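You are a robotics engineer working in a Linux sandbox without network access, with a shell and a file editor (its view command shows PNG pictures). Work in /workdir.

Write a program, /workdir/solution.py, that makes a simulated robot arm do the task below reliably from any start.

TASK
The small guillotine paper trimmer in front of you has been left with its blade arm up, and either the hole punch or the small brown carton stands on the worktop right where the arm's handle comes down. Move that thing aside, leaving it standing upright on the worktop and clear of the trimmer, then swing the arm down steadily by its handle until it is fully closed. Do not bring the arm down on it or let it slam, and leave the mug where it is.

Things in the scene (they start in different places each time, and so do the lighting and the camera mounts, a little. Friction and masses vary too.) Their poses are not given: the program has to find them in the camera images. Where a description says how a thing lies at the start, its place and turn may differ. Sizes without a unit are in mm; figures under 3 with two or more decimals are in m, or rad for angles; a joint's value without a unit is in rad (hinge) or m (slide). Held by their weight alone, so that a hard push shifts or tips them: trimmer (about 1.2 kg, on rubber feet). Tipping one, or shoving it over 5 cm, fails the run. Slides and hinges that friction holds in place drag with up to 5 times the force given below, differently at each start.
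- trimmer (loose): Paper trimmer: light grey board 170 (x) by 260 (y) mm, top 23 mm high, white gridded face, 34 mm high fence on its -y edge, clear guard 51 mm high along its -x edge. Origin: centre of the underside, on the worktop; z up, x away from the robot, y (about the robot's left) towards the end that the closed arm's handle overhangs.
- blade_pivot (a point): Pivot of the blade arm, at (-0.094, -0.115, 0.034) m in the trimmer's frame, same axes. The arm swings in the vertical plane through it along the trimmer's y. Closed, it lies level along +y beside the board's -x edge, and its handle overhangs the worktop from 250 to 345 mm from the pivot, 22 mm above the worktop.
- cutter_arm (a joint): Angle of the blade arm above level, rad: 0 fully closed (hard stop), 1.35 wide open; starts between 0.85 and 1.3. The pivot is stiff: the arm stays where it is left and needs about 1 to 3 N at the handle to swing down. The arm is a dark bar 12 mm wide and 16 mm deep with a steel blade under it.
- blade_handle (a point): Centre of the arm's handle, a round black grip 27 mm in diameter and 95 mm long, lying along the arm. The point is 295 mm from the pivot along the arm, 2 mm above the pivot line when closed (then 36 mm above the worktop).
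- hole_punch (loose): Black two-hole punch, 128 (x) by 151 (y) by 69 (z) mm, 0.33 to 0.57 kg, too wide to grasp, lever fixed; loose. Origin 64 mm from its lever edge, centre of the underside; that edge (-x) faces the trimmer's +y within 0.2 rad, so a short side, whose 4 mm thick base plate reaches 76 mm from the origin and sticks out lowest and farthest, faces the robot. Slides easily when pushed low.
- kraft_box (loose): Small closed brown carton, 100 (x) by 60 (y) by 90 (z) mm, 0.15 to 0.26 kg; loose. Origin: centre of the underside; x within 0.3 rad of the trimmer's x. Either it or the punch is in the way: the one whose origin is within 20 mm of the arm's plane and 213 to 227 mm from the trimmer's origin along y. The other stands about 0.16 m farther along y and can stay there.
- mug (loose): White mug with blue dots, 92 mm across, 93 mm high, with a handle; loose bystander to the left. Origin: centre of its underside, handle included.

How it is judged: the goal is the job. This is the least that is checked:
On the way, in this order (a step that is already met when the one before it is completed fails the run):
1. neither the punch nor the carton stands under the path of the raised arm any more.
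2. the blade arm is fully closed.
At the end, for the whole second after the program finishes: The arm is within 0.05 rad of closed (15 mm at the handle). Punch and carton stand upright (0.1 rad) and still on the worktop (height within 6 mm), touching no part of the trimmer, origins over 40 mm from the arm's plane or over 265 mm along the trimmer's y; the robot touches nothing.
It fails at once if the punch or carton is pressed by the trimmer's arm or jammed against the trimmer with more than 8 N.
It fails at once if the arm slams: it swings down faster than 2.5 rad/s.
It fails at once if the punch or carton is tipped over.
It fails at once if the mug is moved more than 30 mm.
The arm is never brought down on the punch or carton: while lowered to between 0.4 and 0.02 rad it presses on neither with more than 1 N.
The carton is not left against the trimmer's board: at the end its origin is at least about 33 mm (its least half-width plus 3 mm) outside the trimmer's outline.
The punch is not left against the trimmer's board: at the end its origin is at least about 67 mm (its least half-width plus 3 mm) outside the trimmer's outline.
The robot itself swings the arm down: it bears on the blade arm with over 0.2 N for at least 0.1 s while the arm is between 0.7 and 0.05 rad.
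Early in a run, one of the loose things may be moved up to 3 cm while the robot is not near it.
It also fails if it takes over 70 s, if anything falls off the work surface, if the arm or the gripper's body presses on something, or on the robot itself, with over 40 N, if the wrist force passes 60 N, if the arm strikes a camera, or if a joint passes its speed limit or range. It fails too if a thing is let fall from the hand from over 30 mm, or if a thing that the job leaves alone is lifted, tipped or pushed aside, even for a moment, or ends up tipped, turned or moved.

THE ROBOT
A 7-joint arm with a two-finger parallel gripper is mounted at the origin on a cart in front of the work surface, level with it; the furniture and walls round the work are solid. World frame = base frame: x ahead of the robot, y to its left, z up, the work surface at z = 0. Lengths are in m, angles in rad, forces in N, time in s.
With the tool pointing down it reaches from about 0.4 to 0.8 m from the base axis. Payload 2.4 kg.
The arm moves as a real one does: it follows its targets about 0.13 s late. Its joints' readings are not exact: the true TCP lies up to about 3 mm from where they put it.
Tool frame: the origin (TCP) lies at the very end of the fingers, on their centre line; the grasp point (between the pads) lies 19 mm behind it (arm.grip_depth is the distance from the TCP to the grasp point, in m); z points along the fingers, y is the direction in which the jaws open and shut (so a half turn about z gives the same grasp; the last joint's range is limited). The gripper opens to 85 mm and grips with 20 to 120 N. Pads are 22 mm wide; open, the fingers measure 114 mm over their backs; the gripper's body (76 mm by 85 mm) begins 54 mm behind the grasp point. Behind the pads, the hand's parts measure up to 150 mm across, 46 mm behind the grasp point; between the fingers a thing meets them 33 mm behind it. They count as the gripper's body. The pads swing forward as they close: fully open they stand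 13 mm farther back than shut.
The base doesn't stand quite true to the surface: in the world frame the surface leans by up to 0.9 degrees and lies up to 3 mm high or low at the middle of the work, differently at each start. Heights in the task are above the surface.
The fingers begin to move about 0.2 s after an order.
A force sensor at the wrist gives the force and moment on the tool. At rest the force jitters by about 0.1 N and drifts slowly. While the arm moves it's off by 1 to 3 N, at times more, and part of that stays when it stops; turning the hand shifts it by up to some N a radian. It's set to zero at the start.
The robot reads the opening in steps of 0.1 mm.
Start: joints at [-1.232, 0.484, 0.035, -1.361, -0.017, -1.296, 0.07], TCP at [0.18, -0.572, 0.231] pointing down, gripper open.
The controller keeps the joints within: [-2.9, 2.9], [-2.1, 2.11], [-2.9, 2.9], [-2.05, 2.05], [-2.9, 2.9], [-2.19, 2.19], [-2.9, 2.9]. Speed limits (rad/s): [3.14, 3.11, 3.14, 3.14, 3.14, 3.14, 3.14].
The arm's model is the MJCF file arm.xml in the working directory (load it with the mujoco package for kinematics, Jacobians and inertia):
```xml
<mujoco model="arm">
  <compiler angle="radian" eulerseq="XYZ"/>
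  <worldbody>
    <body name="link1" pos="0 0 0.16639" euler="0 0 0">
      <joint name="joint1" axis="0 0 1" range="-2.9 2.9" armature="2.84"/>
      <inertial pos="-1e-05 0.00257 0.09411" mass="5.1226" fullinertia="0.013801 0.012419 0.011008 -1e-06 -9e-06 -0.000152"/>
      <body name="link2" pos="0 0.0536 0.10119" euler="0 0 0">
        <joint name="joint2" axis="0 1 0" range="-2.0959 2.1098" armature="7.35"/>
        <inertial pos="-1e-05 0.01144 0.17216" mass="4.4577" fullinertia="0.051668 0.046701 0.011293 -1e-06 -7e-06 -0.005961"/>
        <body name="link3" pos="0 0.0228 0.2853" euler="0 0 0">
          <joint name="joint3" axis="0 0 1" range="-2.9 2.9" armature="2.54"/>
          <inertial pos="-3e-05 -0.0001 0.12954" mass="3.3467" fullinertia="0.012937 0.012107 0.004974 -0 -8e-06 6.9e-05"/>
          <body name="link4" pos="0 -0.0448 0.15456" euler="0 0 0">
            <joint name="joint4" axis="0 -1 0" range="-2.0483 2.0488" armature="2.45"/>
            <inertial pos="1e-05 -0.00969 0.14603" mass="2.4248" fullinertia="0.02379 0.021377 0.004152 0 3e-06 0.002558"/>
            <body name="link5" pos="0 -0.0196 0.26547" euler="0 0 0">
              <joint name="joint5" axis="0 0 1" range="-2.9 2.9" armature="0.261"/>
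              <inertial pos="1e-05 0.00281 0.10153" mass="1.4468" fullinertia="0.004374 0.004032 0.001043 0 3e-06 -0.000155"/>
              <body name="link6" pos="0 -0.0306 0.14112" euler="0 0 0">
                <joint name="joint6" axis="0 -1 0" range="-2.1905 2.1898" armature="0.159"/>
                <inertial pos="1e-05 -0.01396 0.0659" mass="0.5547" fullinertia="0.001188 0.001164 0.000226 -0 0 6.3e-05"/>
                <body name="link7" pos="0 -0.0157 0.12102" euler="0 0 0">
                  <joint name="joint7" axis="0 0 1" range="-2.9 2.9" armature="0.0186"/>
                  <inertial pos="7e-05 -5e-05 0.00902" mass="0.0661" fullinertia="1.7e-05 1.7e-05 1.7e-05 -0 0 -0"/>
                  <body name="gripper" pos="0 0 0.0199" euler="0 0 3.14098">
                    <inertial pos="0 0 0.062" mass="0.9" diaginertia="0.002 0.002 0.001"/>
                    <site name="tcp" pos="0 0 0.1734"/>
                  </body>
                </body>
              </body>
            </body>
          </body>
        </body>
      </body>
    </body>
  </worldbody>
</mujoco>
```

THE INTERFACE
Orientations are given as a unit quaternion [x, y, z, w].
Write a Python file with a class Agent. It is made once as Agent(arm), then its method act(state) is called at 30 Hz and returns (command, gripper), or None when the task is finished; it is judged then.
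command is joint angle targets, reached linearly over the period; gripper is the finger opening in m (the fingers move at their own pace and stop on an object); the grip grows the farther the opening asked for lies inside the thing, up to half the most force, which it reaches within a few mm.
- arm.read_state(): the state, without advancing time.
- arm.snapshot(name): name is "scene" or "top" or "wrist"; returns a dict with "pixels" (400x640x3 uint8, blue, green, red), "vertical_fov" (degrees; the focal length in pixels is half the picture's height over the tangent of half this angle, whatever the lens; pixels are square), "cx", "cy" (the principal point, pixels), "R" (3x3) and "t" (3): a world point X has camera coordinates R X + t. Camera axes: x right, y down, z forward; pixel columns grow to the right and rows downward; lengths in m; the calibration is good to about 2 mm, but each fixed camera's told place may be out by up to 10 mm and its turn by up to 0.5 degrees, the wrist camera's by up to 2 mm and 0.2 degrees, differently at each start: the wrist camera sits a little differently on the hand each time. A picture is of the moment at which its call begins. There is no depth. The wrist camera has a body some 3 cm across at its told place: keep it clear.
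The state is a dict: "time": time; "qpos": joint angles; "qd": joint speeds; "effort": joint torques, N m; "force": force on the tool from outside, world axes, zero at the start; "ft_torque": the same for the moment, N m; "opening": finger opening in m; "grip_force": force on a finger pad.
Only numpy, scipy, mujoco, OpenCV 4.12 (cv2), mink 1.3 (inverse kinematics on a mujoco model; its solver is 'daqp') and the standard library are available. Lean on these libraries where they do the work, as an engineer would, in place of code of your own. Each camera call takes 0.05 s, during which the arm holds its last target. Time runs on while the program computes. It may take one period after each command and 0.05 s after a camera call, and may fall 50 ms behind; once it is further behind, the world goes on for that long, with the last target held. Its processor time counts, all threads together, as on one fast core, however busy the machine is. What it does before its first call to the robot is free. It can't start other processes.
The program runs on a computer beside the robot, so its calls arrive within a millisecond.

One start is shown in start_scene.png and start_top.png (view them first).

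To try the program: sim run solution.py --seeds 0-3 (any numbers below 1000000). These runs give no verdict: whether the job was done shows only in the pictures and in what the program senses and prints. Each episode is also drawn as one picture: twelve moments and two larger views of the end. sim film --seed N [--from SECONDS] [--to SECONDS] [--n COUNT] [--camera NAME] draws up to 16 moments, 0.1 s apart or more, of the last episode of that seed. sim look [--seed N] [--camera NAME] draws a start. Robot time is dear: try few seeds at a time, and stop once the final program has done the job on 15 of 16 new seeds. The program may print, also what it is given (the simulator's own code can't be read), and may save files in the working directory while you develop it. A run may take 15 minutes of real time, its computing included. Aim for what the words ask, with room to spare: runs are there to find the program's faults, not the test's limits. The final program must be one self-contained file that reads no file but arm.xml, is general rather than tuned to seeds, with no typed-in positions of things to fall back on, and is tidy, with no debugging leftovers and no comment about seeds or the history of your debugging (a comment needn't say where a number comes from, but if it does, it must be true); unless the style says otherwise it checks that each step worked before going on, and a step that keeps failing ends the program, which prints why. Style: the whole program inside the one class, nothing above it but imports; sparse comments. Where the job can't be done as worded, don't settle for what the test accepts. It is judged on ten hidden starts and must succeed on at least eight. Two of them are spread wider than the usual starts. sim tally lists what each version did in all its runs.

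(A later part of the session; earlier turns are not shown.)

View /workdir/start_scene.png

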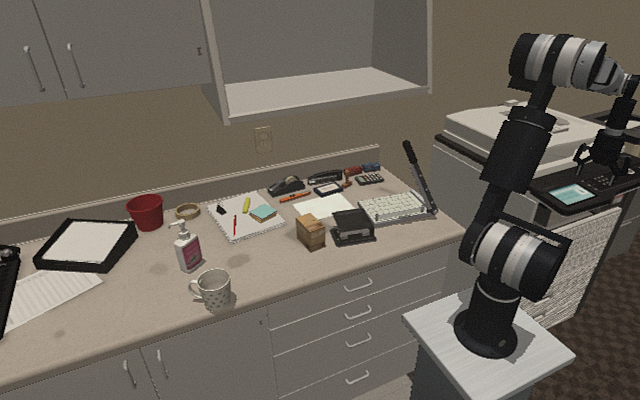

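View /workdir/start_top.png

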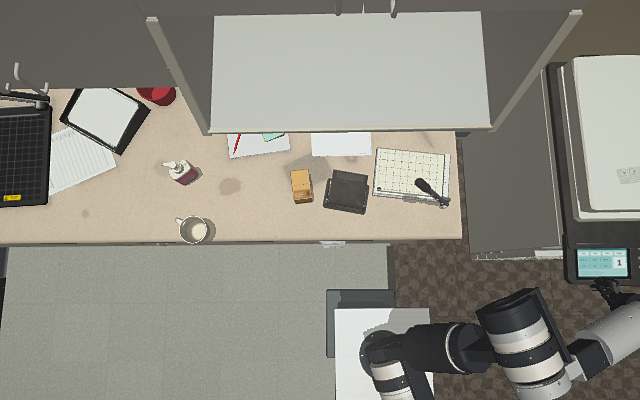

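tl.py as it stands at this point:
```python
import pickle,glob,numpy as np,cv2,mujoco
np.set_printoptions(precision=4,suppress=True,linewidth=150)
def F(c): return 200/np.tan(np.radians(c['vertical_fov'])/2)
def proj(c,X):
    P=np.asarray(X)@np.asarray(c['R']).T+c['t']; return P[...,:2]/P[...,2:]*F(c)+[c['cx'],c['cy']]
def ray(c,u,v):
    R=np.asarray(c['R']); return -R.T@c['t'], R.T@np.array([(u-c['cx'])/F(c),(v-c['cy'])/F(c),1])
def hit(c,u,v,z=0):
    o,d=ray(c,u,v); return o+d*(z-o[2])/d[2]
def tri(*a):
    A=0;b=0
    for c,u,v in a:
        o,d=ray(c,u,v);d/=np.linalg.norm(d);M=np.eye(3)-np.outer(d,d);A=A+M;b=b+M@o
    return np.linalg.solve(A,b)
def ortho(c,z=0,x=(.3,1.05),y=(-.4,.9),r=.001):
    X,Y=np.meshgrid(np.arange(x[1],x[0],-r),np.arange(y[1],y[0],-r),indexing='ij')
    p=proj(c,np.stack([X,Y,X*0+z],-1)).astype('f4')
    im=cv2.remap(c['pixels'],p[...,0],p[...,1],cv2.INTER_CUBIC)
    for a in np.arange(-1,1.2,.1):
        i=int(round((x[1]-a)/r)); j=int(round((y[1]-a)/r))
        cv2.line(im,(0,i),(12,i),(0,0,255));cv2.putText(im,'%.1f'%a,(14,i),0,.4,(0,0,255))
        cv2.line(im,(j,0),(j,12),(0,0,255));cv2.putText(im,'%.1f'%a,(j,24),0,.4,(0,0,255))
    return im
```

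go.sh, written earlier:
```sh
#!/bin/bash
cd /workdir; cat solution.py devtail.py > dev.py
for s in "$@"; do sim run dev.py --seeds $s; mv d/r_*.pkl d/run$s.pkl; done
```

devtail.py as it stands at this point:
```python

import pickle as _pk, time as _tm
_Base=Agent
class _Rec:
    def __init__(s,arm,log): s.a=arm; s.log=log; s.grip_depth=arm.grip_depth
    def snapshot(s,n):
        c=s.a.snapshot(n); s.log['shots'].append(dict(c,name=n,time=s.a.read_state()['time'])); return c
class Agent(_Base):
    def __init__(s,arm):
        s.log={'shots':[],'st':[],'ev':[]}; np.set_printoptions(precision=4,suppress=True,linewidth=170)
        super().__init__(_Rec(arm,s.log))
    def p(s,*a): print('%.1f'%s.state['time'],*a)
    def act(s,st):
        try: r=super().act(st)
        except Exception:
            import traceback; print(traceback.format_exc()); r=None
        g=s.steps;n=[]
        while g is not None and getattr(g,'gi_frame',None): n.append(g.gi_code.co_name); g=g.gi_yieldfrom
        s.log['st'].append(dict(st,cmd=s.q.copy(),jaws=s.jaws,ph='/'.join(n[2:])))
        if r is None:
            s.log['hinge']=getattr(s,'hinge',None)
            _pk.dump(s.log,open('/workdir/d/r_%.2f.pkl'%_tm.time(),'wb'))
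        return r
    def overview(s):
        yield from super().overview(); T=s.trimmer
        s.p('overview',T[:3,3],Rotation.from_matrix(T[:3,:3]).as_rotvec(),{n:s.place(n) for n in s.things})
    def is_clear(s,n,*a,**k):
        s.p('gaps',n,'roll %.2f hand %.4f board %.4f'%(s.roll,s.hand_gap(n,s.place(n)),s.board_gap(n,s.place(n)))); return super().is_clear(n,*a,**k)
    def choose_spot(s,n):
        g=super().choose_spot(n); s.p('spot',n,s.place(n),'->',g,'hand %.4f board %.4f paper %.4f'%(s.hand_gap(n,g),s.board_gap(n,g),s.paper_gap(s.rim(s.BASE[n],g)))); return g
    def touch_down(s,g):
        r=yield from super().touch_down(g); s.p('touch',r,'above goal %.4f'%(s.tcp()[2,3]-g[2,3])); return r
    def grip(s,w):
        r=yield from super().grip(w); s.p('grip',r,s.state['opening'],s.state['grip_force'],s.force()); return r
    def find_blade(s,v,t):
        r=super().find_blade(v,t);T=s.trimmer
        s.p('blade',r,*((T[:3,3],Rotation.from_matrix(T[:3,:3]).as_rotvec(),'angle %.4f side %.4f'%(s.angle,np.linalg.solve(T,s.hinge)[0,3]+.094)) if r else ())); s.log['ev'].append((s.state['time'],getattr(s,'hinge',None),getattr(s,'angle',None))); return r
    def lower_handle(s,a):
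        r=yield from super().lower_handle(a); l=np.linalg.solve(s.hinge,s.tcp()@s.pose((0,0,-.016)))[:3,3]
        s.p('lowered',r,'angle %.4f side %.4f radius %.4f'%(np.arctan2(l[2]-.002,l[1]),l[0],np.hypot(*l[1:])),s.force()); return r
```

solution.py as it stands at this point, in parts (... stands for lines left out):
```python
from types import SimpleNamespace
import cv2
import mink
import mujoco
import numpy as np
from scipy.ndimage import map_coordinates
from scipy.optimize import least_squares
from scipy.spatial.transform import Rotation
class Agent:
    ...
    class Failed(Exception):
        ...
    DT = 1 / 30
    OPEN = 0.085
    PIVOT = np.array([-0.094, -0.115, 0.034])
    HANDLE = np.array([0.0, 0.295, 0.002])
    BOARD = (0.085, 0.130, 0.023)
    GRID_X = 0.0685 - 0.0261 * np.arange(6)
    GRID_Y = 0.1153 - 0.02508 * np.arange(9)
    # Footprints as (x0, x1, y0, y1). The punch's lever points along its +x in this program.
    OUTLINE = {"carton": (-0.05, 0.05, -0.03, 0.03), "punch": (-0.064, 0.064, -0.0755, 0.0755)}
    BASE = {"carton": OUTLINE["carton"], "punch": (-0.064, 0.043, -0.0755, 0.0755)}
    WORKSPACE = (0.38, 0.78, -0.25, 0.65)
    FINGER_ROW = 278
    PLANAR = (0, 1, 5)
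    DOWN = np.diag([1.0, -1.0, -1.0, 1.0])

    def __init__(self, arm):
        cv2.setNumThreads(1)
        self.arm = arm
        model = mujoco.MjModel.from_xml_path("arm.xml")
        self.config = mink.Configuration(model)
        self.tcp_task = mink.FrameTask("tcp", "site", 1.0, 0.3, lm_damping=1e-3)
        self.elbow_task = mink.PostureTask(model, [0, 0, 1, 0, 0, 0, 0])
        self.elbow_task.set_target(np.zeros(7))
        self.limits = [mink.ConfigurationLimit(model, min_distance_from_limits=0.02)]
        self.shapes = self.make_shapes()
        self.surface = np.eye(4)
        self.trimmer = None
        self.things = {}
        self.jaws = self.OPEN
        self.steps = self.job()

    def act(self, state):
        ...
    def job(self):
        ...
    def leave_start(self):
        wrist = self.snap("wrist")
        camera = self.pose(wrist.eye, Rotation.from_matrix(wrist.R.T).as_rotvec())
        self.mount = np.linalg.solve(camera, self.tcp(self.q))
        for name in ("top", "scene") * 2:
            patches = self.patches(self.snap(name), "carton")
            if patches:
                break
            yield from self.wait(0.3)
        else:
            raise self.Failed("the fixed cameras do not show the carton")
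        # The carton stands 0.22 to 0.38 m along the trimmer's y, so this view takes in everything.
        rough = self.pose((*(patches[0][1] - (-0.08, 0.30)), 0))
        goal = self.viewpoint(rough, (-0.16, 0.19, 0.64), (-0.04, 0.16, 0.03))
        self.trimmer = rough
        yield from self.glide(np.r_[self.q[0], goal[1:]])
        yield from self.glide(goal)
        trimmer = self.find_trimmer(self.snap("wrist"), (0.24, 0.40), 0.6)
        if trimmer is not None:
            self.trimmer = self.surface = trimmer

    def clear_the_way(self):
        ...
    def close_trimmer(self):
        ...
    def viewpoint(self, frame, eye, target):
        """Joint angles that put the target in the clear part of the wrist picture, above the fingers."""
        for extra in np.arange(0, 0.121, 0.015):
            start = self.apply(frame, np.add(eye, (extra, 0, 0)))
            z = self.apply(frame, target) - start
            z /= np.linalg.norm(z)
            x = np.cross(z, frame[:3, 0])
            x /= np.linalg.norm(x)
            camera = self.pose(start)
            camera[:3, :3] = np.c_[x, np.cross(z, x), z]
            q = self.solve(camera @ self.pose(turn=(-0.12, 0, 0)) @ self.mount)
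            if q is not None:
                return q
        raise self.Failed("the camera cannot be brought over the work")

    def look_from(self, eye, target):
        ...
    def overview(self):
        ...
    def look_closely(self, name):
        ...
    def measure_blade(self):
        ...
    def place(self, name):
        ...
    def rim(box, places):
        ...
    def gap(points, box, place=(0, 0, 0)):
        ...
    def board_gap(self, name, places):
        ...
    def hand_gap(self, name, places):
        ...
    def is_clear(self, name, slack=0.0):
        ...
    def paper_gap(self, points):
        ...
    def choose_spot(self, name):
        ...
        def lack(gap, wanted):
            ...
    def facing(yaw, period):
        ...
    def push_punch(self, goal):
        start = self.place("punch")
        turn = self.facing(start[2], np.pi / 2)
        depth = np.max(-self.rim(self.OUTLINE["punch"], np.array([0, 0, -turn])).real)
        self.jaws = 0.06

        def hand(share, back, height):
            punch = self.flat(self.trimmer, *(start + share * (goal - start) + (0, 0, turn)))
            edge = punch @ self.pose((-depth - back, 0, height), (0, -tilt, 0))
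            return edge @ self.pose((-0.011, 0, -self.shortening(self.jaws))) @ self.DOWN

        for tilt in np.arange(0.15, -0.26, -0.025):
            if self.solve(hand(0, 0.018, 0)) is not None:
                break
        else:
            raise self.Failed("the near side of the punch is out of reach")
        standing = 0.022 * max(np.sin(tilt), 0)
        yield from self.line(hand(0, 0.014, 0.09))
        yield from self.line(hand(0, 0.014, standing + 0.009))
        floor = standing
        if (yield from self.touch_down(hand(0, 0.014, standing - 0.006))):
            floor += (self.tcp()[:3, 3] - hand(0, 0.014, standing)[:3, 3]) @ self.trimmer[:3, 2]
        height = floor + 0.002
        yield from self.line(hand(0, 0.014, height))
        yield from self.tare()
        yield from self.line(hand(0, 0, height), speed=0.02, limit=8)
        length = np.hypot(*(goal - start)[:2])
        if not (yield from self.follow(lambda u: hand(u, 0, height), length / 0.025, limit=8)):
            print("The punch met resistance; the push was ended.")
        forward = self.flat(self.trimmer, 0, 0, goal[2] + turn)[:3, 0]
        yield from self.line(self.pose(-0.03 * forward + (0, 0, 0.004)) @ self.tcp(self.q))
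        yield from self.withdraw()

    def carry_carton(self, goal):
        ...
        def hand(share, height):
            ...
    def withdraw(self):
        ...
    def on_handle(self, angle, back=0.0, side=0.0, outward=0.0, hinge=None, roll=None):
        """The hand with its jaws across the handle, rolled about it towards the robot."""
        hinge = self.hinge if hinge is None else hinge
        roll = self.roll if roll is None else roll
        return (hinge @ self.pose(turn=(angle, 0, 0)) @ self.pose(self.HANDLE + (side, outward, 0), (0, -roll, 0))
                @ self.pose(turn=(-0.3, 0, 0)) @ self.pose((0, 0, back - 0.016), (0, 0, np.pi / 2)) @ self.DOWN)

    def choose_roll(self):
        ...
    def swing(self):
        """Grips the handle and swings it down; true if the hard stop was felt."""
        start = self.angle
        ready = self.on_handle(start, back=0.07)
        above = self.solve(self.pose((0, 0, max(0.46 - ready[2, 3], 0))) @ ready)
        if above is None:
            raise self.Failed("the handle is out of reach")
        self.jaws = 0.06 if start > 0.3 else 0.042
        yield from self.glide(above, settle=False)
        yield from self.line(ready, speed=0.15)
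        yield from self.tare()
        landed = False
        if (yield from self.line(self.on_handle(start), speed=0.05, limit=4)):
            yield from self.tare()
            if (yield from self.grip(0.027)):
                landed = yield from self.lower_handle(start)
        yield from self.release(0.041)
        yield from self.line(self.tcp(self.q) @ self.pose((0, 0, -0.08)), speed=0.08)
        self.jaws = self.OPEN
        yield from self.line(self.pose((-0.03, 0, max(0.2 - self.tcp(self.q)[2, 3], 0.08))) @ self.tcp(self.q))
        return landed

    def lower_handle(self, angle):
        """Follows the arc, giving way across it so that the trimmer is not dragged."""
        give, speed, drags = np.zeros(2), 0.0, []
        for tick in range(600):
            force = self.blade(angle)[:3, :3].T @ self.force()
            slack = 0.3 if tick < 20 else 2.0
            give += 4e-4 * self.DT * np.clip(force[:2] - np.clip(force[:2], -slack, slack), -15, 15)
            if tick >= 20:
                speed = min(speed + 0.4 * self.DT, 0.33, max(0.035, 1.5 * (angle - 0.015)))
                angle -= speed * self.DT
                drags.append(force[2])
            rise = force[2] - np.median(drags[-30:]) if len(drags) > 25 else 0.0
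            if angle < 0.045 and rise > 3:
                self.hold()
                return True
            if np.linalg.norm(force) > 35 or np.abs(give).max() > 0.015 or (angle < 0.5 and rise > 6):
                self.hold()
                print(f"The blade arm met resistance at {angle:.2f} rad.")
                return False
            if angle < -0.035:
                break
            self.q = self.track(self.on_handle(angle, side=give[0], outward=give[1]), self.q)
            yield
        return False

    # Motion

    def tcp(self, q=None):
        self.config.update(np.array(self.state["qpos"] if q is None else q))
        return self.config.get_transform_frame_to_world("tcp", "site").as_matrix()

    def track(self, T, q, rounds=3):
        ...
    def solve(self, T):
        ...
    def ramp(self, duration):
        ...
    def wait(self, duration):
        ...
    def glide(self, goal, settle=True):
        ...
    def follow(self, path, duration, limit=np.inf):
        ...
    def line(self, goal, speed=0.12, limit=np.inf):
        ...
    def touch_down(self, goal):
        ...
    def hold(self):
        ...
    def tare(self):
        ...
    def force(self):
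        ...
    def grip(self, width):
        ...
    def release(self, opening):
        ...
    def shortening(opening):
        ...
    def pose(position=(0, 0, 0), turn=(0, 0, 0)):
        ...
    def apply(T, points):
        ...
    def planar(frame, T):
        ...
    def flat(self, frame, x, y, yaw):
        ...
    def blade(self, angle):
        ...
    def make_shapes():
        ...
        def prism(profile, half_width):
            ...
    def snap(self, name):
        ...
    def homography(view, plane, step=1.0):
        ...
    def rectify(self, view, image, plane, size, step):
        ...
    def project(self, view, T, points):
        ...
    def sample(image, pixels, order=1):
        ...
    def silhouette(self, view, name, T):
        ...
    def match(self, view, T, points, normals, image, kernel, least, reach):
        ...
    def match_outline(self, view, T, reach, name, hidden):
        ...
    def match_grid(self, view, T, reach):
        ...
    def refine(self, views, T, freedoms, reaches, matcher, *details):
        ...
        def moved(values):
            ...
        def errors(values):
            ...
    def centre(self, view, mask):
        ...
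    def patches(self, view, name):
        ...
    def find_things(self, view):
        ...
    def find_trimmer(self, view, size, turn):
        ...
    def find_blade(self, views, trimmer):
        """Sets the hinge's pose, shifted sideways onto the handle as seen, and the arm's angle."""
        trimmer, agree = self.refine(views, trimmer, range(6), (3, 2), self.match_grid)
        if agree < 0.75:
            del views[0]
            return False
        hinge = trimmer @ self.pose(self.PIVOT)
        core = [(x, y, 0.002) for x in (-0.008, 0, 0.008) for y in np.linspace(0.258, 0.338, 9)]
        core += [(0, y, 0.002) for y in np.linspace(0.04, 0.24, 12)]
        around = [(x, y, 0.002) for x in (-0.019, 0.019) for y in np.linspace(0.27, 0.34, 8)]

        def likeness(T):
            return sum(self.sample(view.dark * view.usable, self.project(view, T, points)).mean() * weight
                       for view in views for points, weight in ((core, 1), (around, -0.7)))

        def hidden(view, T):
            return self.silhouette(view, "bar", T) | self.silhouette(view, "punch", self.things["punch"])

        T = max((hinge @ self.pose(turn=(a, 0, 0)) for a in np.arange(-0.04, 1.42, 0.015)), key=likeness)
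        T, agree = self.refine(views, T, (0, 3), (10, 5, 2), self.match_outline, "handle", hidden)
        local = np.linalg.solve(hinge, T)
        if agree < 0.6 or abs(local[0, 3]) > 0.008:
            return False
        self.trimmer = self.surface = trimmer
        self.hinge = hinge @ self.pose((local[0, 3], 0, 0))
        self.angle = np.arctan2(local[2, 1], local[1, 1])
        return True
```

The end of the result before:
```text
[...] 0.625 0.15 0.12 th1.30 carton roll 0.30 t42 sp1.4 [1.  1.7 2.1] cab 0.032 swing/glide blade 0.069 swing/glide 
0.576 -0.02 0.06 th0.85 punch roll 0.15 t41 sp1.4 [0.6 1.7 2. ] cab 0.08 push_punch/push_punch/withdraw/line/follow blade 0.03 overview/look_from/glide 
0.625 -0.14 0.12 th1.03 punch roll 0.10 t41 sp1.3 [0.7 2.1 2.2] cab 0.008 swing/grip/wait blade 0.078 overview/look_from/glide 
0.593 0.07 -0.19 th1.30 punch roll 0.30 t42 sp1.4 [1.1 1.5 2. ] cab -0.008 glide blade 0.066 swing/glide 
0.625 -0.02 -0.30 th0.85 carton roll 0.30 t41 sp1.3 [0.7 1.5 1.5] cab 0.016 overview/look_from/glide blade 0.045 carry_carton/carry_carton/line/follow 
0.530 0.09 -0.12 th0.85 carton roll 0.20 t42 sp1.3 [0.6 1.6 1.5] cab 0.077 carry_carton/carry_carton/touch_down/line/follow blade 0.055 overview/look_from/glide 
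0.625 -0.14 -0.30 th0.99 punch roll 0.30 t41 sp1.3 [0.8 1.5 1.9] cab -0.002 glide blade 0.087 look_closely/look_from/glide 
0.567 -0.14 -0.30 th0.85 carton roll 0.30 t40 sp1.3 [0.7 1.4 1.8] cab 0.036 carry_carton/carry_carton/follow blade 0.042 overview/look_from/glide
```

```bash
cd /workdir; python - <<'E'
s=open('/workdir/solution.py').read()
def R(a,b):
    global s
    assert s.count(a)==1,a
    s=s.replace(a,b)
R("""            start = self.apply(frame, np.add(eye, (extra, 0, 0)))
""","""            start = self.apply(frame, eye)
            start[0] = min(start[0], self.CABINET_FRONT - 0.13) + extra
""")
R("""    FINGER_ROW = 278
""","""    CABINET_FRONT = 0.61
    FINGER_ROW = 278
""")
R("turn=(-0.3, 0, 0)) @ self.pose((0, 0, back","turn=(-0.36, 0, 0)) @ self.pose((0, 0, back")
R("""        above = self.solve(self.pose((0, 0, max(0.46 - ready[2, 3], 0))) @ ready)
""","""        above = self.on_handle(min(start, 0.8))
        above[:3, 3] = (*ready[:2, 3], 0.46 if start > 0.3 else 0.25)
        above = self.solve(above)
""")
open('/workdir/solution.py','w').write(s)
E
python dry.py 50 | awk '{print}' | cut -c1-190 | grep -E "Stop|cab (-|0.00|0.01)|blade (-|0.00|0.01)| 2\.[12] [0-9.]+\]"; ./go.sh 4 5
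```

```text
0.625 -0.13 0.12 th1.30 carton roll 0.10 t41 sp1.3 [0.8 2.1 2.2] cab -0.007 swing/grip/wait blade 0.113 measure_blade/look_from/glide 
0.621 -0.14 0.08 th1.30 carton roll 0.15 t41 sp1.3 [0.8 2.  2.2] cab 0.017 carry_carton/carry_carton/follow blade 0.112 swing/glide 
0.542 0.08 -0.30 th0.88 punch roll 0.15 t43 sp1.4 [0.6 1.6 1.7] cab -0.011 glide blade 0.066 push_punch/push_punch/follow 
0.570 -0.14 0.12 th0.91 punch roll -0.10 t41 sp1.3 [0.5 2.1 2.2] cab 0.01 swing/line/follow blade 0.029 look_closely/look_from/glide 
0.625 0.15 -0.30 th1.30 carton roll 0.30 t43 sp1.4 [1.1 1.6 1.9] cab 0.018 carry_carton/carry_carton/line/follow blade 0.105 swing/glide 
0.515 0.15 -0.30 th0.85 punch roll 0.00 t42 sp1.4 [0.6 1.7 1.7] cab -0.025 glide blade 0.054 push_punch/push_punch/follow 
0.608 0.13 -0.30 th0.85 punch roll 0.30 t42 sp1.4 [0.8 1.6 1.8] cab -0.025 glide blade 0.043 push_punch/push_punch/line/follow 
0.625 0.15 -0.30 th1.30 punch roll 0.30 t44 sp1.4 [1.1 1.6 1.9] cab -0.026 glide blade 0.105 swing/glide 
0.625 0.15 0.12 th0.85 punch roll 0.30 t41 sp1.4 [0.7 1.5 1.6] cab 0.012 glide blade 0.037 push_punch/push_punch/line/follow 
0.585 0.15 -0.30 th1.30 punch roll 0.25 t43 sp1.4 [1.1 1.7 1.8] cab -0.025 glide blade 0.103 swing/glide 
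0.625 -0.14 0.12 th1.03 punch roll 0.10 t41 sp1.3 [0.7 1.9 2.2] cab 0.01 push_punch/push_punch/withdraw/glide blade 0.075 overview/look_from/glide 
0.593 0.07 -0.19 th1.30 punch roll 0.30 t42 sp1.3 [1.  1.5 2. ] cab -0.008 glide blade 0.105 swing/glide 
0.625 -0.14 -0.30 th0.99 punch roll 0.30 t41 sp1.3 [0.7 1.4 1.8] cab -0.0 push_punch/push_punch/withdraw/line/follow blade 0.087 push_punch/push_punch/follow 
seed 4: ran (44.6 s, 1.03 s of it while the program computed)
  peaks (forces smoothed over 0.04 s; joint_speed as a share of its limit): {'wrist_N': 10.75, 'joint_speed': 0.42}
  printed:
    5.4 overview [ 0.5437 -0.0047  0.0022] [-0.001   0.0071 -0.1909] {'carton': array([-0.0909,  0.2191, -0.0148]), 'punch': array([-0.0622,  0.3826, -0.1305])}
    5.4 gaps carton roll 0.25 hand -0.0459 board 0.0584
    7.0 spot carton [-0.0909  0.2191 -0.0131] -> [ 0.024   0.22   -0.0131] hand 0.0189 board 0.0593 paper 0.0176
    11.8 grip True 0.059385 63.92455816268921 [-1.7686  0.9375 10.6912]
    17.0 touch True above goal 0.0084
    20.8 overview [ 0.5437 -0.0047  0.0023] [-0.0009  0.0077 -0.191 ] {'carton': array([ 0.024 ,  0.2205, -0.016 ]), 'punch': array([-0.0622,  0.3826, -0.1302])}
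    20.8 gaps carton roll 0.25 hand 0.0188 board 0.0597
    23.4 blade True [ 0.5434 -0.004   0.003 ] [ 0.0021  0.0115 -0.1902] angle 1.2714 side -0.0024
    30.4 grip True 0.023647 58.374821081670234 [-6.2799 -0.8099  4.76  ]
    37.2 lowered True angle 0.0022 side -0.0005 radius 0.2956 [-2.5628  3.7153  7.9782]
    43.1 blade True [ 0.543  -0.0014  0.003 ] [ 0.0019  0.0101 -0.1857] angle -0.0103 side 0.0000
    Done: the way was cleared and the blade arm is closed.
seed 4 drawn, picture: /workdir/pics/film_11_4.png
1 run
seed 5: ran (43.58 s, 1.05 s of it while the program computed)
  peaks (forces smoothed over 0.04 s; joint_speed as a share of its limit): {'wrist_N': 9.26, 'joint_speed': 0.43}
  printed:
    5.5 overview [ 0.6053  0.0408 -0.0025] [ 0.014   0.0002 -0.1231] {'carton': array([-0.1126,  0.3914, -0.1566]), 'punch': array([-0.1087,  0.2186, -0.1864])}
    5.5 gaps punch roll 0.30 hand -0.0448 board 0.0025
    7.0 spot punch [-0.1087  0.2195 -0.1795] -> [0.004  0.228  0.0005] hand 0.0075 board 0.0225 paper 0.0070
    11.2 touch True above goal 0.0066
    20.9 overview [ 0.6052  0.0409 -0.0024] [ 0.0149 -0.0006 -0.1229] {'carton': array([-0.1125,  0.3912, -0.1569]), 'punch': array([ 0.0037,  0.2264, -0.0279])}
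    20.9 gaps punch roll 0.30 hand 0.0051 board 0.0191
    23.5 blade True [ 0.6053  0.0411 -0.0018] [ 0.0133  0.0027 -0.1236] angle 0.9759 side -0.0020
    30.4 grip True 0.02354 58.30702674793429 [-7.2652  0.9897  5.3288]
    36.3 lowered True angle 0.0036 side -0.0011 radius 0.2960 [0.4803 1.2288 8.4829]
    42.1 blade True [ 0.6061  0.0414 -0.0026] [ 0.0119 -0.0018 -0.1234] angle -0.0014 side -0.0000
    Done: the way was cleared and the blade arm is closed.
seed 5 drawn, picture: /workdir/pics/film_12_5.png
1 run
```

View /workdir/pics/film_12_5.png

```bash
cd /workdir; cat > plot.py <<'E'
from tl import *
import sys
rows=[]
for s in sys.argv[1:]:
    L=pickle.load(open(f'd/run{s}.pkl','rb'))['st'];im=np.full((380,1900,3),255,'u1')
    t=np.array([a['time'] for a in L]);X=lambda t:(t-7)*56;Y=lambda f:200-f*13
    for f in range(-10,16,5): cv2.line(im,(0,Y(f)),(1900,Y(f)),(210,)*3);cv2.putText(im,str(f),(0,Y(f)),0,.4,0)
    for k in range(8,42,2): cv2.putText(im,str(k),(X(k),375),0,.4,0)
    Fo=np.array([a['force'] for a in L])
    for y,c in zip([*Fo.T,[a['grip_force']/5 for a in L],[-a['opening']*100 for a in L]],[(0,0,255),(0,160,0),(255,0,0),(200,0,200),(0,160,200)]): cv2.polylines(im,[np.int32(np.c_[X(t),Y(np.array(y))])],False,c,1,cv2.LINE_AA)
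    last='';k=0
    for a in L:
        p=a['ph'].split('/');p=p[1] if len(p)>1 else p[0]
        if p!=last: cv2.putText(im,p[:10],(int(X(a['time'])),12+11*(k%3)),0,.35,0);k+=1;last=p
    cv2.putText(im,s,(20,60),0,.8,0);rows.append(im)
cv2.imwrite('m.png',np.vstack(rows))
E
python plot.py 4 5; sim film --seed 5 --from 9 --to 18 --n 8 --camera wrist
```

View /workdir/m.png

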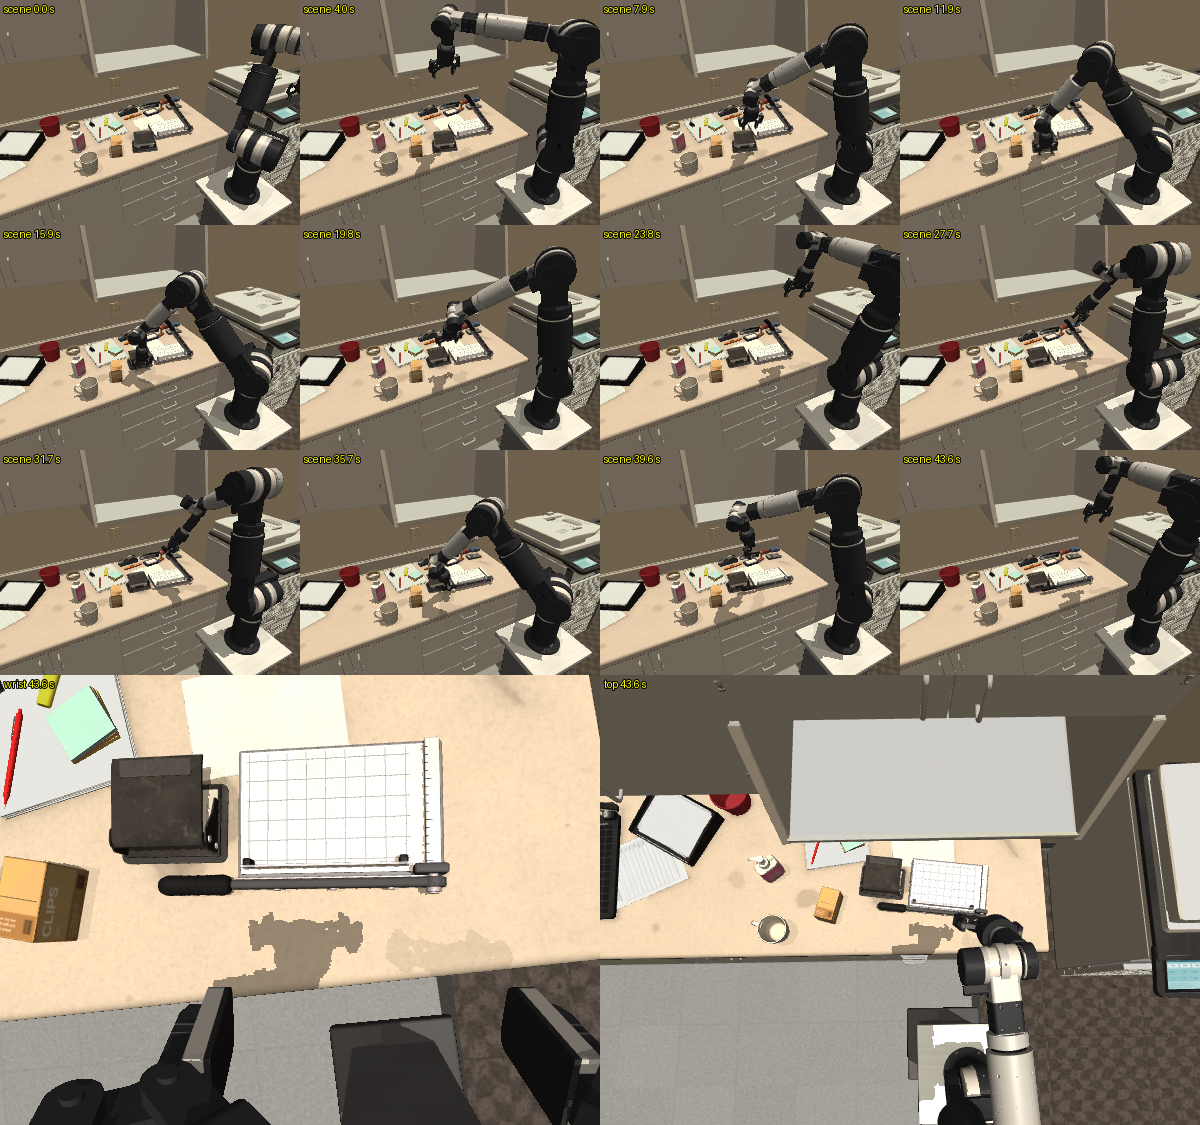

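```text
picture: /workdir/pics/part_0_5.png
```

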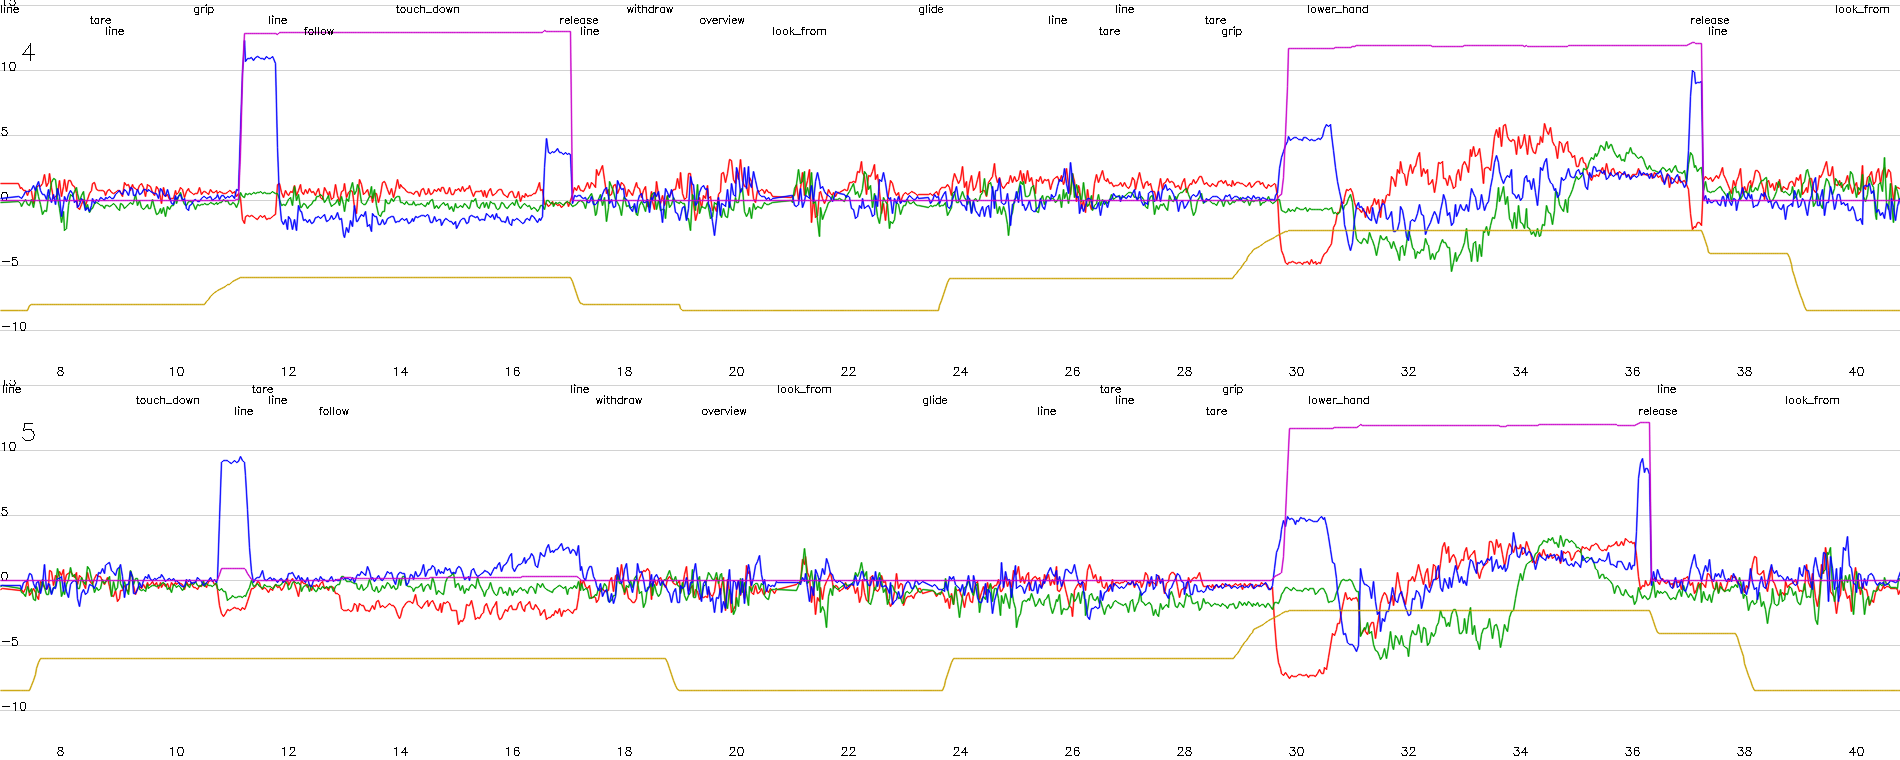

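```bash
cd /workdir; sim film --seed 5 --from 29 --to 38 --n 8 --camera wrist; python -c "
import cv2,glob,numpy as np,os
f=sorted(glob.glob('pics/part_*_5.png'),key=os.path.getmtime);print(f);cv2.imwrite('m.png',np.vstack([cv2.imread(a) for a in f]))"
```

View /workdir/m.png

```text
picture: /workdir/pics/part_1_5.png
['pics/part_0_5.png', 'pics/part_1_5.png']
```

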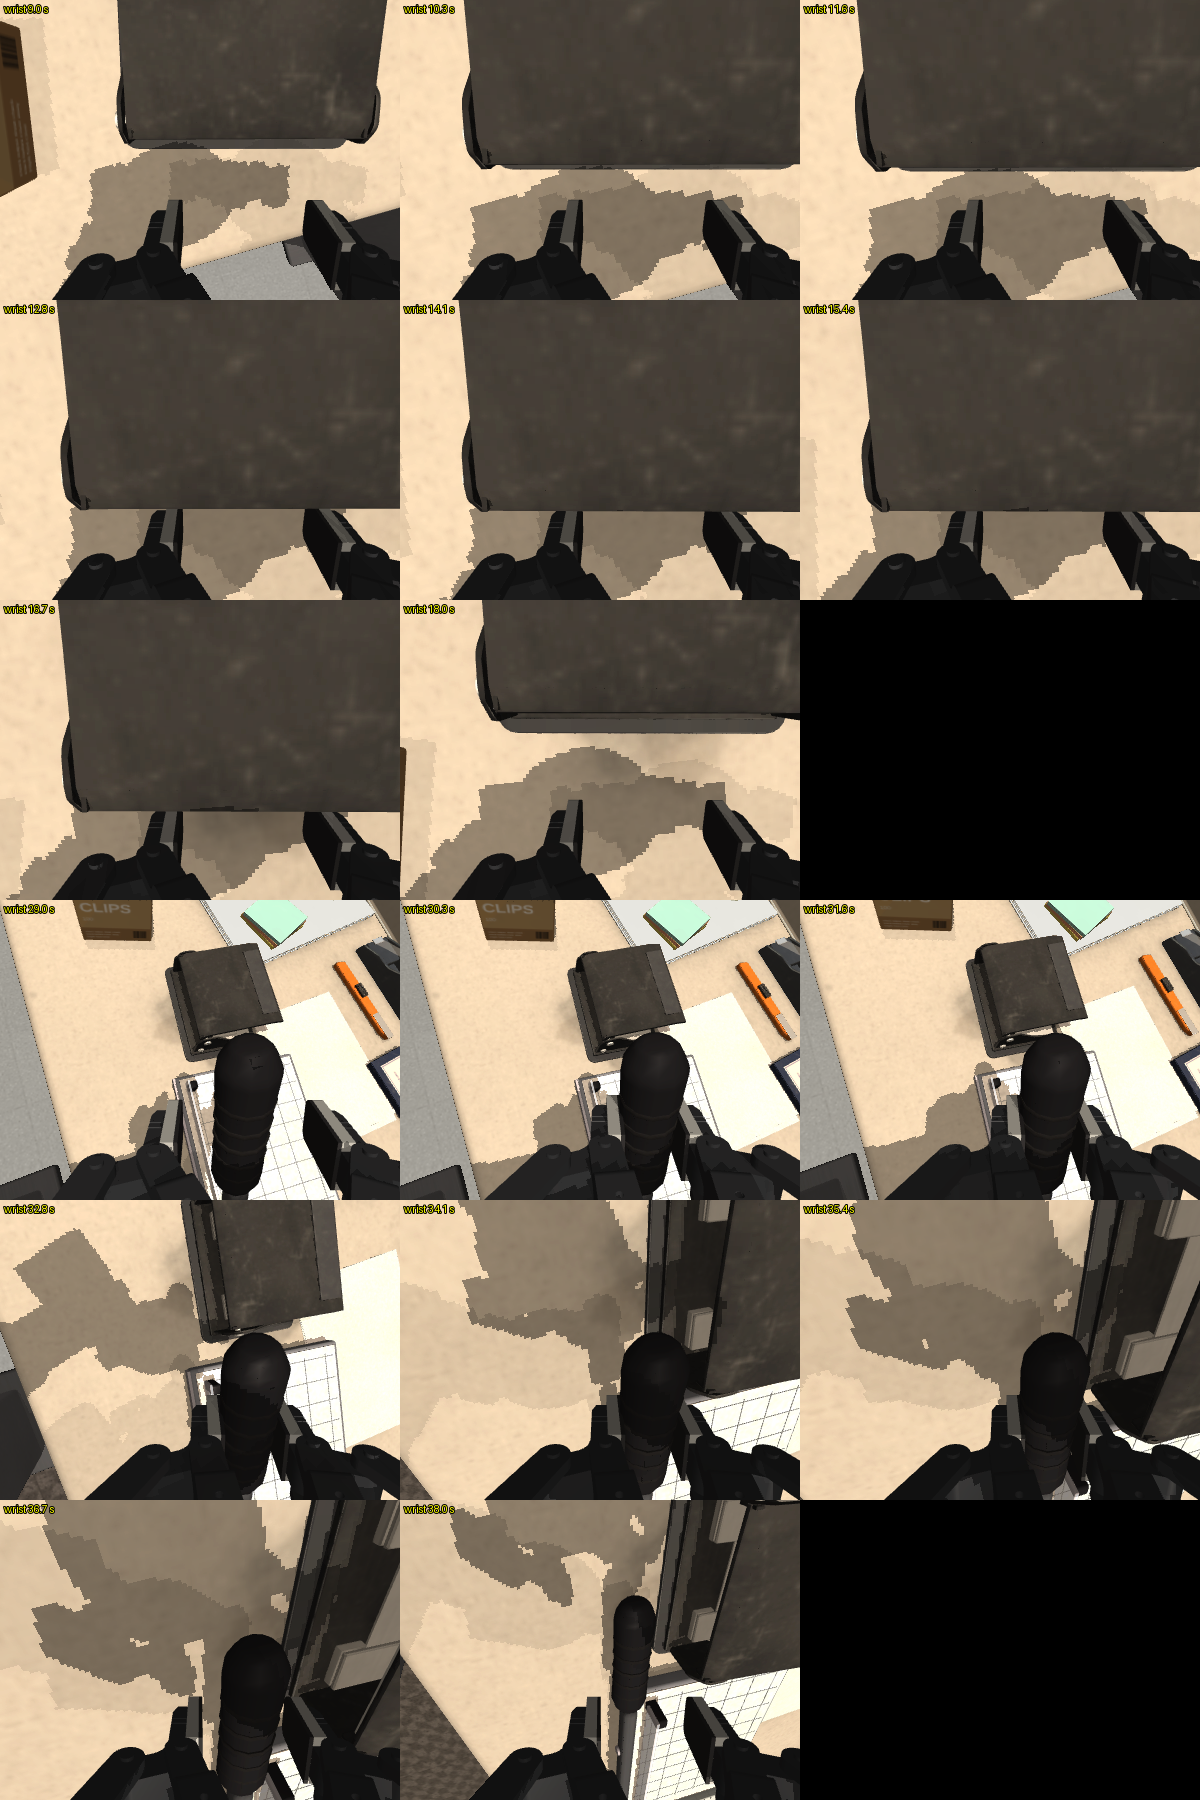

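```bash
cd /workdir; python - <<'E'
s=open('/workdir/solution.py').read()
def R(a,b):
    global s
    assert s.count(a)==1,a
    s=s.replace(a,b)
R("""        yield from self.glide(np.r_[self.q[0], goal[1:]])
        yield from self.glide(goal)
""","""        for azimuth in (self.q[0], goal[0]):
            yield from self.glide(np.r_[azimuth, self.TUCKED], settle=False)
        yield from self.glide(goal)
""")
R("""    FINGER_ROW = 278
""","""    TUCKED = (-0.15, 0, -1.65, 0, -1.45, 0)
    FINGER_ROW = 278
""")
R("(0.24, 0.40), 0.6)","(0.32, 0.40), 0.6)")
R("""        yield from self.line(self.pose(-0.03 * forward + (0, 0, 0.004)) @ self.tcp(self.q))
""","""        yield from self.line(self.pose(-0.06 * forward + (0, 0, 0.015)) @ self.tcp(self.q))
""")
R("""        self.things = {}
""","""        self.things = {}
        self.drags = []
""")
a=s.index("    def lower_handle");b=s.index("    # Motion")
s=s[:a]+'''    def lower_handle(self, angle):
        """Follows the arc, giving way across it. A push towards the pivot keeps the trimmer planted."""
        give, speed = np.zeros(2), 0.0
        for tick in range(600):
            force = self.blade(angle)[:3, :3].T @ self.force()
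            drag = np.median(self.drags[-30:]) if self.drags else 0.0
            error = force[:2] - (0, (3 + max(drag, 0)) * np.sin(angle))
            slack = 0.3 if tick < 20 else 1.5
            give += 2.5e-4 * self.DT * np.clip(error - np.clip(error, -slack, slack), -15, 15)
            if tick >= 20:
                speed = min(speed + 0.25 * self.DT, 0.3, max(0.035, 1.5 * (angle - 0.015)))
                angle -= speed * self.DT
                self.drags.append(force[2])
                if angle < 0.045 and force[2] > drag + 3:
                    self.hold()
                    return True
            if np.linalg.norm(force) > 35 or np.abs(give).max() > 0.015 or (angle < 0.5 and force[2] > drag + 7):
                self.hold()
                print(f"The blade arm met resistance at {angle:.2f} rad.")
                break
            if angle < -0.035:
                break
            self.q = self.track(self.on_handle(angle, side=give[0], outward=give[1]), self.q)
            yield
        return False

'''+s[b:]
R("""        self.hinge = hinge @ self.pose((local[0, 3], 0, 0))
        self.angle = np.arctan2(local[2, 1], local[1, 1])
""","""        self.angle = np.arctan2(local[2, 1], local[1, 1])
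        self.hinge = hinge @ self.pose((side * np.cos(self.angle) ** 2, 0, 0),
                                       (0, side * np.sin(self.angle) / self.HANDLE[1], 0))
""")
R("""        if agree < 0.6 or abs(local[0, 3]) > 0.008:
""","""        side = local[0, 3]
        if agree < 0.6 or abs(side) > 0.008:
""")
R("Sets the hinge's pose, shifted sideways onto the handle as seen, and the arm's angle.","Sets the arm's angle and the hinge's pose, corrected so that its plane meets the handle as seen.")
open('/workdir/solution.py','w').write(s)
E
sed -i 's/np.linalg.solve(T,s.hinge)\[0,3\]+.094/s.apply(np.linalg.solve(T,s.blade(s.angle)),s.HANDLE)[0]+.094/' devtail.py
python dry.py 70 | cut -c1-190 | grep -E "Stop|cab (-|0.00|0.01)|blade (-|0.00|0.01)"; ./go.sh 20 23 19 10 | grep -v -E "drawn|^1 run|printed"
```

```text
0.625 -0.13 0.12 th1.30 carton roll 0.10 t41 sp1.3 [0.8 2.1 2.2] cab -0.007 swing/grip/wait blade 0.113 swing/glide 
0.621 -0.14 0.08 th1.30 carton roll 0.15 t41 sp1.3 [0.8 2.  2.2] cab 0.017 carry_carton/carry_carton/follow blade 0.112 swing/glide 
0.570 -0.14 0.12 th0.91 punch roll -0.10 t42 sp1.3 [0.5 2.1 2.2] cab 0.01 swing/line/follow blade 0.028 look_closely/look_from/glide 
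0.625 0.15 -0.30 th1.30 carton roll 0.30 t44 sp1.4 [1.1 1.6 1.9] cab 0.018 carry_carton/carry_carton/line/follow blade 0.105 swing/glide 
0.625 0.15 -0.30 th1.30 punch roll 0.30 t45 sp1.4 [1.1 1.6 1.9] cab 0.013 push_punch/push_punch/withdraw/glide blade 0.105 swing/glide 
0.625 -0.14 0.12 th1.03 punch roll 0.10 t42 sp1.3 [0.7 1.9 2.2] cab 0.01 swing/grip/wait blade 0.072 overview/look_from/glide 
0.625 -0.14 -0.30 th0.99 punch roll 0.30 t42 sp1.3 [0.7 1.4 1.8] cab 0.016 push_punch/push_punch/withdraw/line/follow blade 0.087 push_punch/push_punch/follow 
0.625 -0.03 -0.30 th0.85 carton roll 0.30 t42 sp1.3 [0.7 1.4 1.5] cab 0.019 carry_carton/carry_carton/line/follow blade 0.058 carry_carton/carry_carton/follow 
0.625 0.15 -0.30 th0.85 punch roll 0.30 t43 sp1.4 [0.9 1.6 1.9] cab 0.013 push_punch/push_punch/withdraw/line/follow blade 0.056 push_punch/push_punch/follow 
seed 20: ran (46.35 s, 1.3 s of it while the program computed)
  peaks (forces smoothed over 0.04 s; joint_speed as a share of its limit): {'wrist_N': 13.14, 'joint_speed': 0.42}
    7.0 overview [ 0.6057 -0.0284  0.005 ] [-0.006  -0.0085 -0.0377] {'carton': array([-0.0735,  0.3828, -0.1373]), 'punch': array([-0.0975,  0.2149,  0.1936])}
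    7.0 gaps punch roll 0.30 hand -0.0509 board 0.0108
    8.6 spot punch [-0.0971  0.2141  0.1939] -> [0.016  0.252  0.0739] hand 0.0211 board 0.0420 paper 0.0323
    12.9 touch True above goal 0.0056
    22.9 overview [ 0.6057 -0.0286  0.0047] [-0.0074 -0.0077 -0.0385] {'carton': array([-0.074 ,  0.3829, -0.1372]), 'punch': array([0.0138, 0.2522, 0.0639])}
    22.9 gaps punch roll 0.30 hand 0.0186 board 0.0427
    25.6 blade True [ 0.6058 -0.0284  0.004 ] [-0.0083 -0.0097 -0.0381] angle 1.1301 side -0.0011
    32.3 grip True 0.02354 58.42657207614366 [-2.5336 -1.1112  4.0685]
    39.0 lowered True angle 0.0056 side -0.0002 radius 0.2939 [-3.0268  1.838   7.5916]
    44.9 blade True [ 0.6057 -0.0283  0.0042] [-0.008  -0.0123 -0.0378] angle 0.0024 side 0.0005
    Done: the way was cleared and the blade arm is closed.
seed 23: ran (44.77 s, 1.07 s of it while the program computed)
  peaks (forces smoothed over 0.04 s; joint_speed as a share of its limit): {'wrist_N': 15.79, 'joint_speed': 0.41}
    5.5 overview [ 0.532  -0.0627  0.0065] [-0.0067 -0.0079 -0.1827] {'carton': array([-0.0895,  0.2259, -0.09  ]), 'punch': array([-0.0715,  0.3822, -0.1145])}
    5.5 gaps carton roll 0.15 hand -0.0390 board 0.0615
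    7.0 spot carton [-0.089   0.2257 -0.09  ] -> [ 0.032  0.22  -0.09 ] hand 0.0203 board 0.0556 paper 0.0309
    11.7 grip True 0.059385 63.234851360321045 [-3.6794  1.2981 15.2633]
    17.0 touch True above goal 0.0084
    20.8 overview [ 0.532  -0.0627  0.0064] [-0.0073 -0.0072 -0.1837] {'carton': array([ 0.0318,  0.2197, -0.0924]), 'punch': array([-0.0719,  0.3823, -0.114 ])}
    20.8 gaps carton roll 0.15 hand 0.0200 board 0.0552
    23.6 blade True [ 0.5328 -0.0627  0.005 ] [-0.0058 -0.0172 -0.1825] angle 1.1468 side 0.0027
    30.5 grip True 0.02354 58.48879080462211 [-3.3422  0.1376  4.4322]
    37.1 lowered True angle 0.0110 side -0.0004 radius 0.2934 [-4.5561  0.4505  9.4826]
    43.3 blade True [ 0.5327 -0.0626  0.0052] [-0.0095 -0.0153 -0.1843] angle 0.0074 side -0.0006
    Done: the way was cleared and the blade arm is closed.
seed 19: ran (48.33 s, 1.39 s of it while the program computed)
  peaks (forces smoothed over 0.04 s; joint_speed as a share of its limit): {'wrist_N': 9.04, 'joint_speed': 0.43}
    6.4 overview [ 0.5399  0.0841 -0.0001] [ 0.0117 -0.0125 -0.2025] {'carton': array([-0.0966,  0.3898, -0.0343]), 'punch': array([-0.101 ,  0.2242,  0.0253])}
    6.4 gaps punch roll 0.20 hand -0.0502 board 0.0191
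    8.0 spot punch [-0.1015  0.2237  0.0208] -> [0.02   0.252  0.0208] hand 0.0194 board 0.0452 paper 0.0297
    12.1 touch True above goal 0.0065
    23.8 overview [0.5399 0.0843 0.0006] [ 0.0119 -0.013  -0.2018] {'carton': array([-0.0964,  0.3895, -0.0359]), 'punch': array([0.0174, 0.2509, 0.0076])}
    23.8 gaps punch roll 0.20 hand 0.0165 board 0.0449
    26.5 blade True [0.5404 0.0845 0.0004] [ 0.0126 -0.0127 -0.2028] angle 0.8936 side -0.0009
    33.6 grip True 0.023647 58.49512999171566 [-3.1385 -0.3226  2.2142]
    39.8 lowered True angle 0.0006 side -0.0010 radius 0.2943 [-2.548   0.7924  7.0332]
    45.7 blade False
    46.8 blade True [0.5407 0.0844 0.0003] [ 0.0119 -0.0125 -0.2068] angle -0.0066 side 0.0011
    Done: the way was cleared and the blade arm is closed.
seed 10: ran (44.31 s, 1.01 s of it while the program computed)
  peaks (forces smoothed over 0.04 s; joint_speed as a share of its limit): {'wrist_N': 14.59, 'joint_speed': 0.39}
    5.0 overview [ 0.5669 -0.1286 -0.0018] [ 0.0084  0.0082 -0.1673] {'carton': array([-0.0937,  0.2157, -0.0974]), 'punch': array([-0.089 ,  0.3884,  0.1273])}
    5.0 gaps carton roll 0.25 hand -0.0492 board 0.0509
    6.5 spot carton [-0.0938  0.2153 -0.0974] -> [ 0.028   0.216  -0.0974] hand 0.0206 board 0.0513 paper 0.2000
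    11.2 grip True 0.059385 62.66203165054321 [-2.443   1.6068 13.8236]
    16.5 touch True above goal 0.0084
    20.2 overview [ 0.567  -0.1287 -0.0018] [ 0.0075  0.0077 -0.1674] {'carton': array([ 0.0288,  0.2178, -0.1005]), 'punch': array([-0.0891,  0.3886,  0.1279])}
    20.2 gaps carton roll 0.25 hand 0.0213 board 0.0529
    23.0 blade True [ 0.5668 -0.1283 -0.0012] [ 0.0087  0.0116 -0.1668] angle 1.2330 side -0.0016
    29.7 grip True 0.023647 58.43810257860241 [-0.6877 -1.274   3.5424]
    37.0 lowered True angle 0.0001 side 0.0004 radius 0.2923 [-2.923   3.2932  7.9644]
    42.8 blade True [ 0.5666 -0.1282 -0.0011] [ 0.0086  0.0101 -0.1675] angle -0.0045 side -0.0005
    Done: the way was cleared and the blade arm is closed.
```

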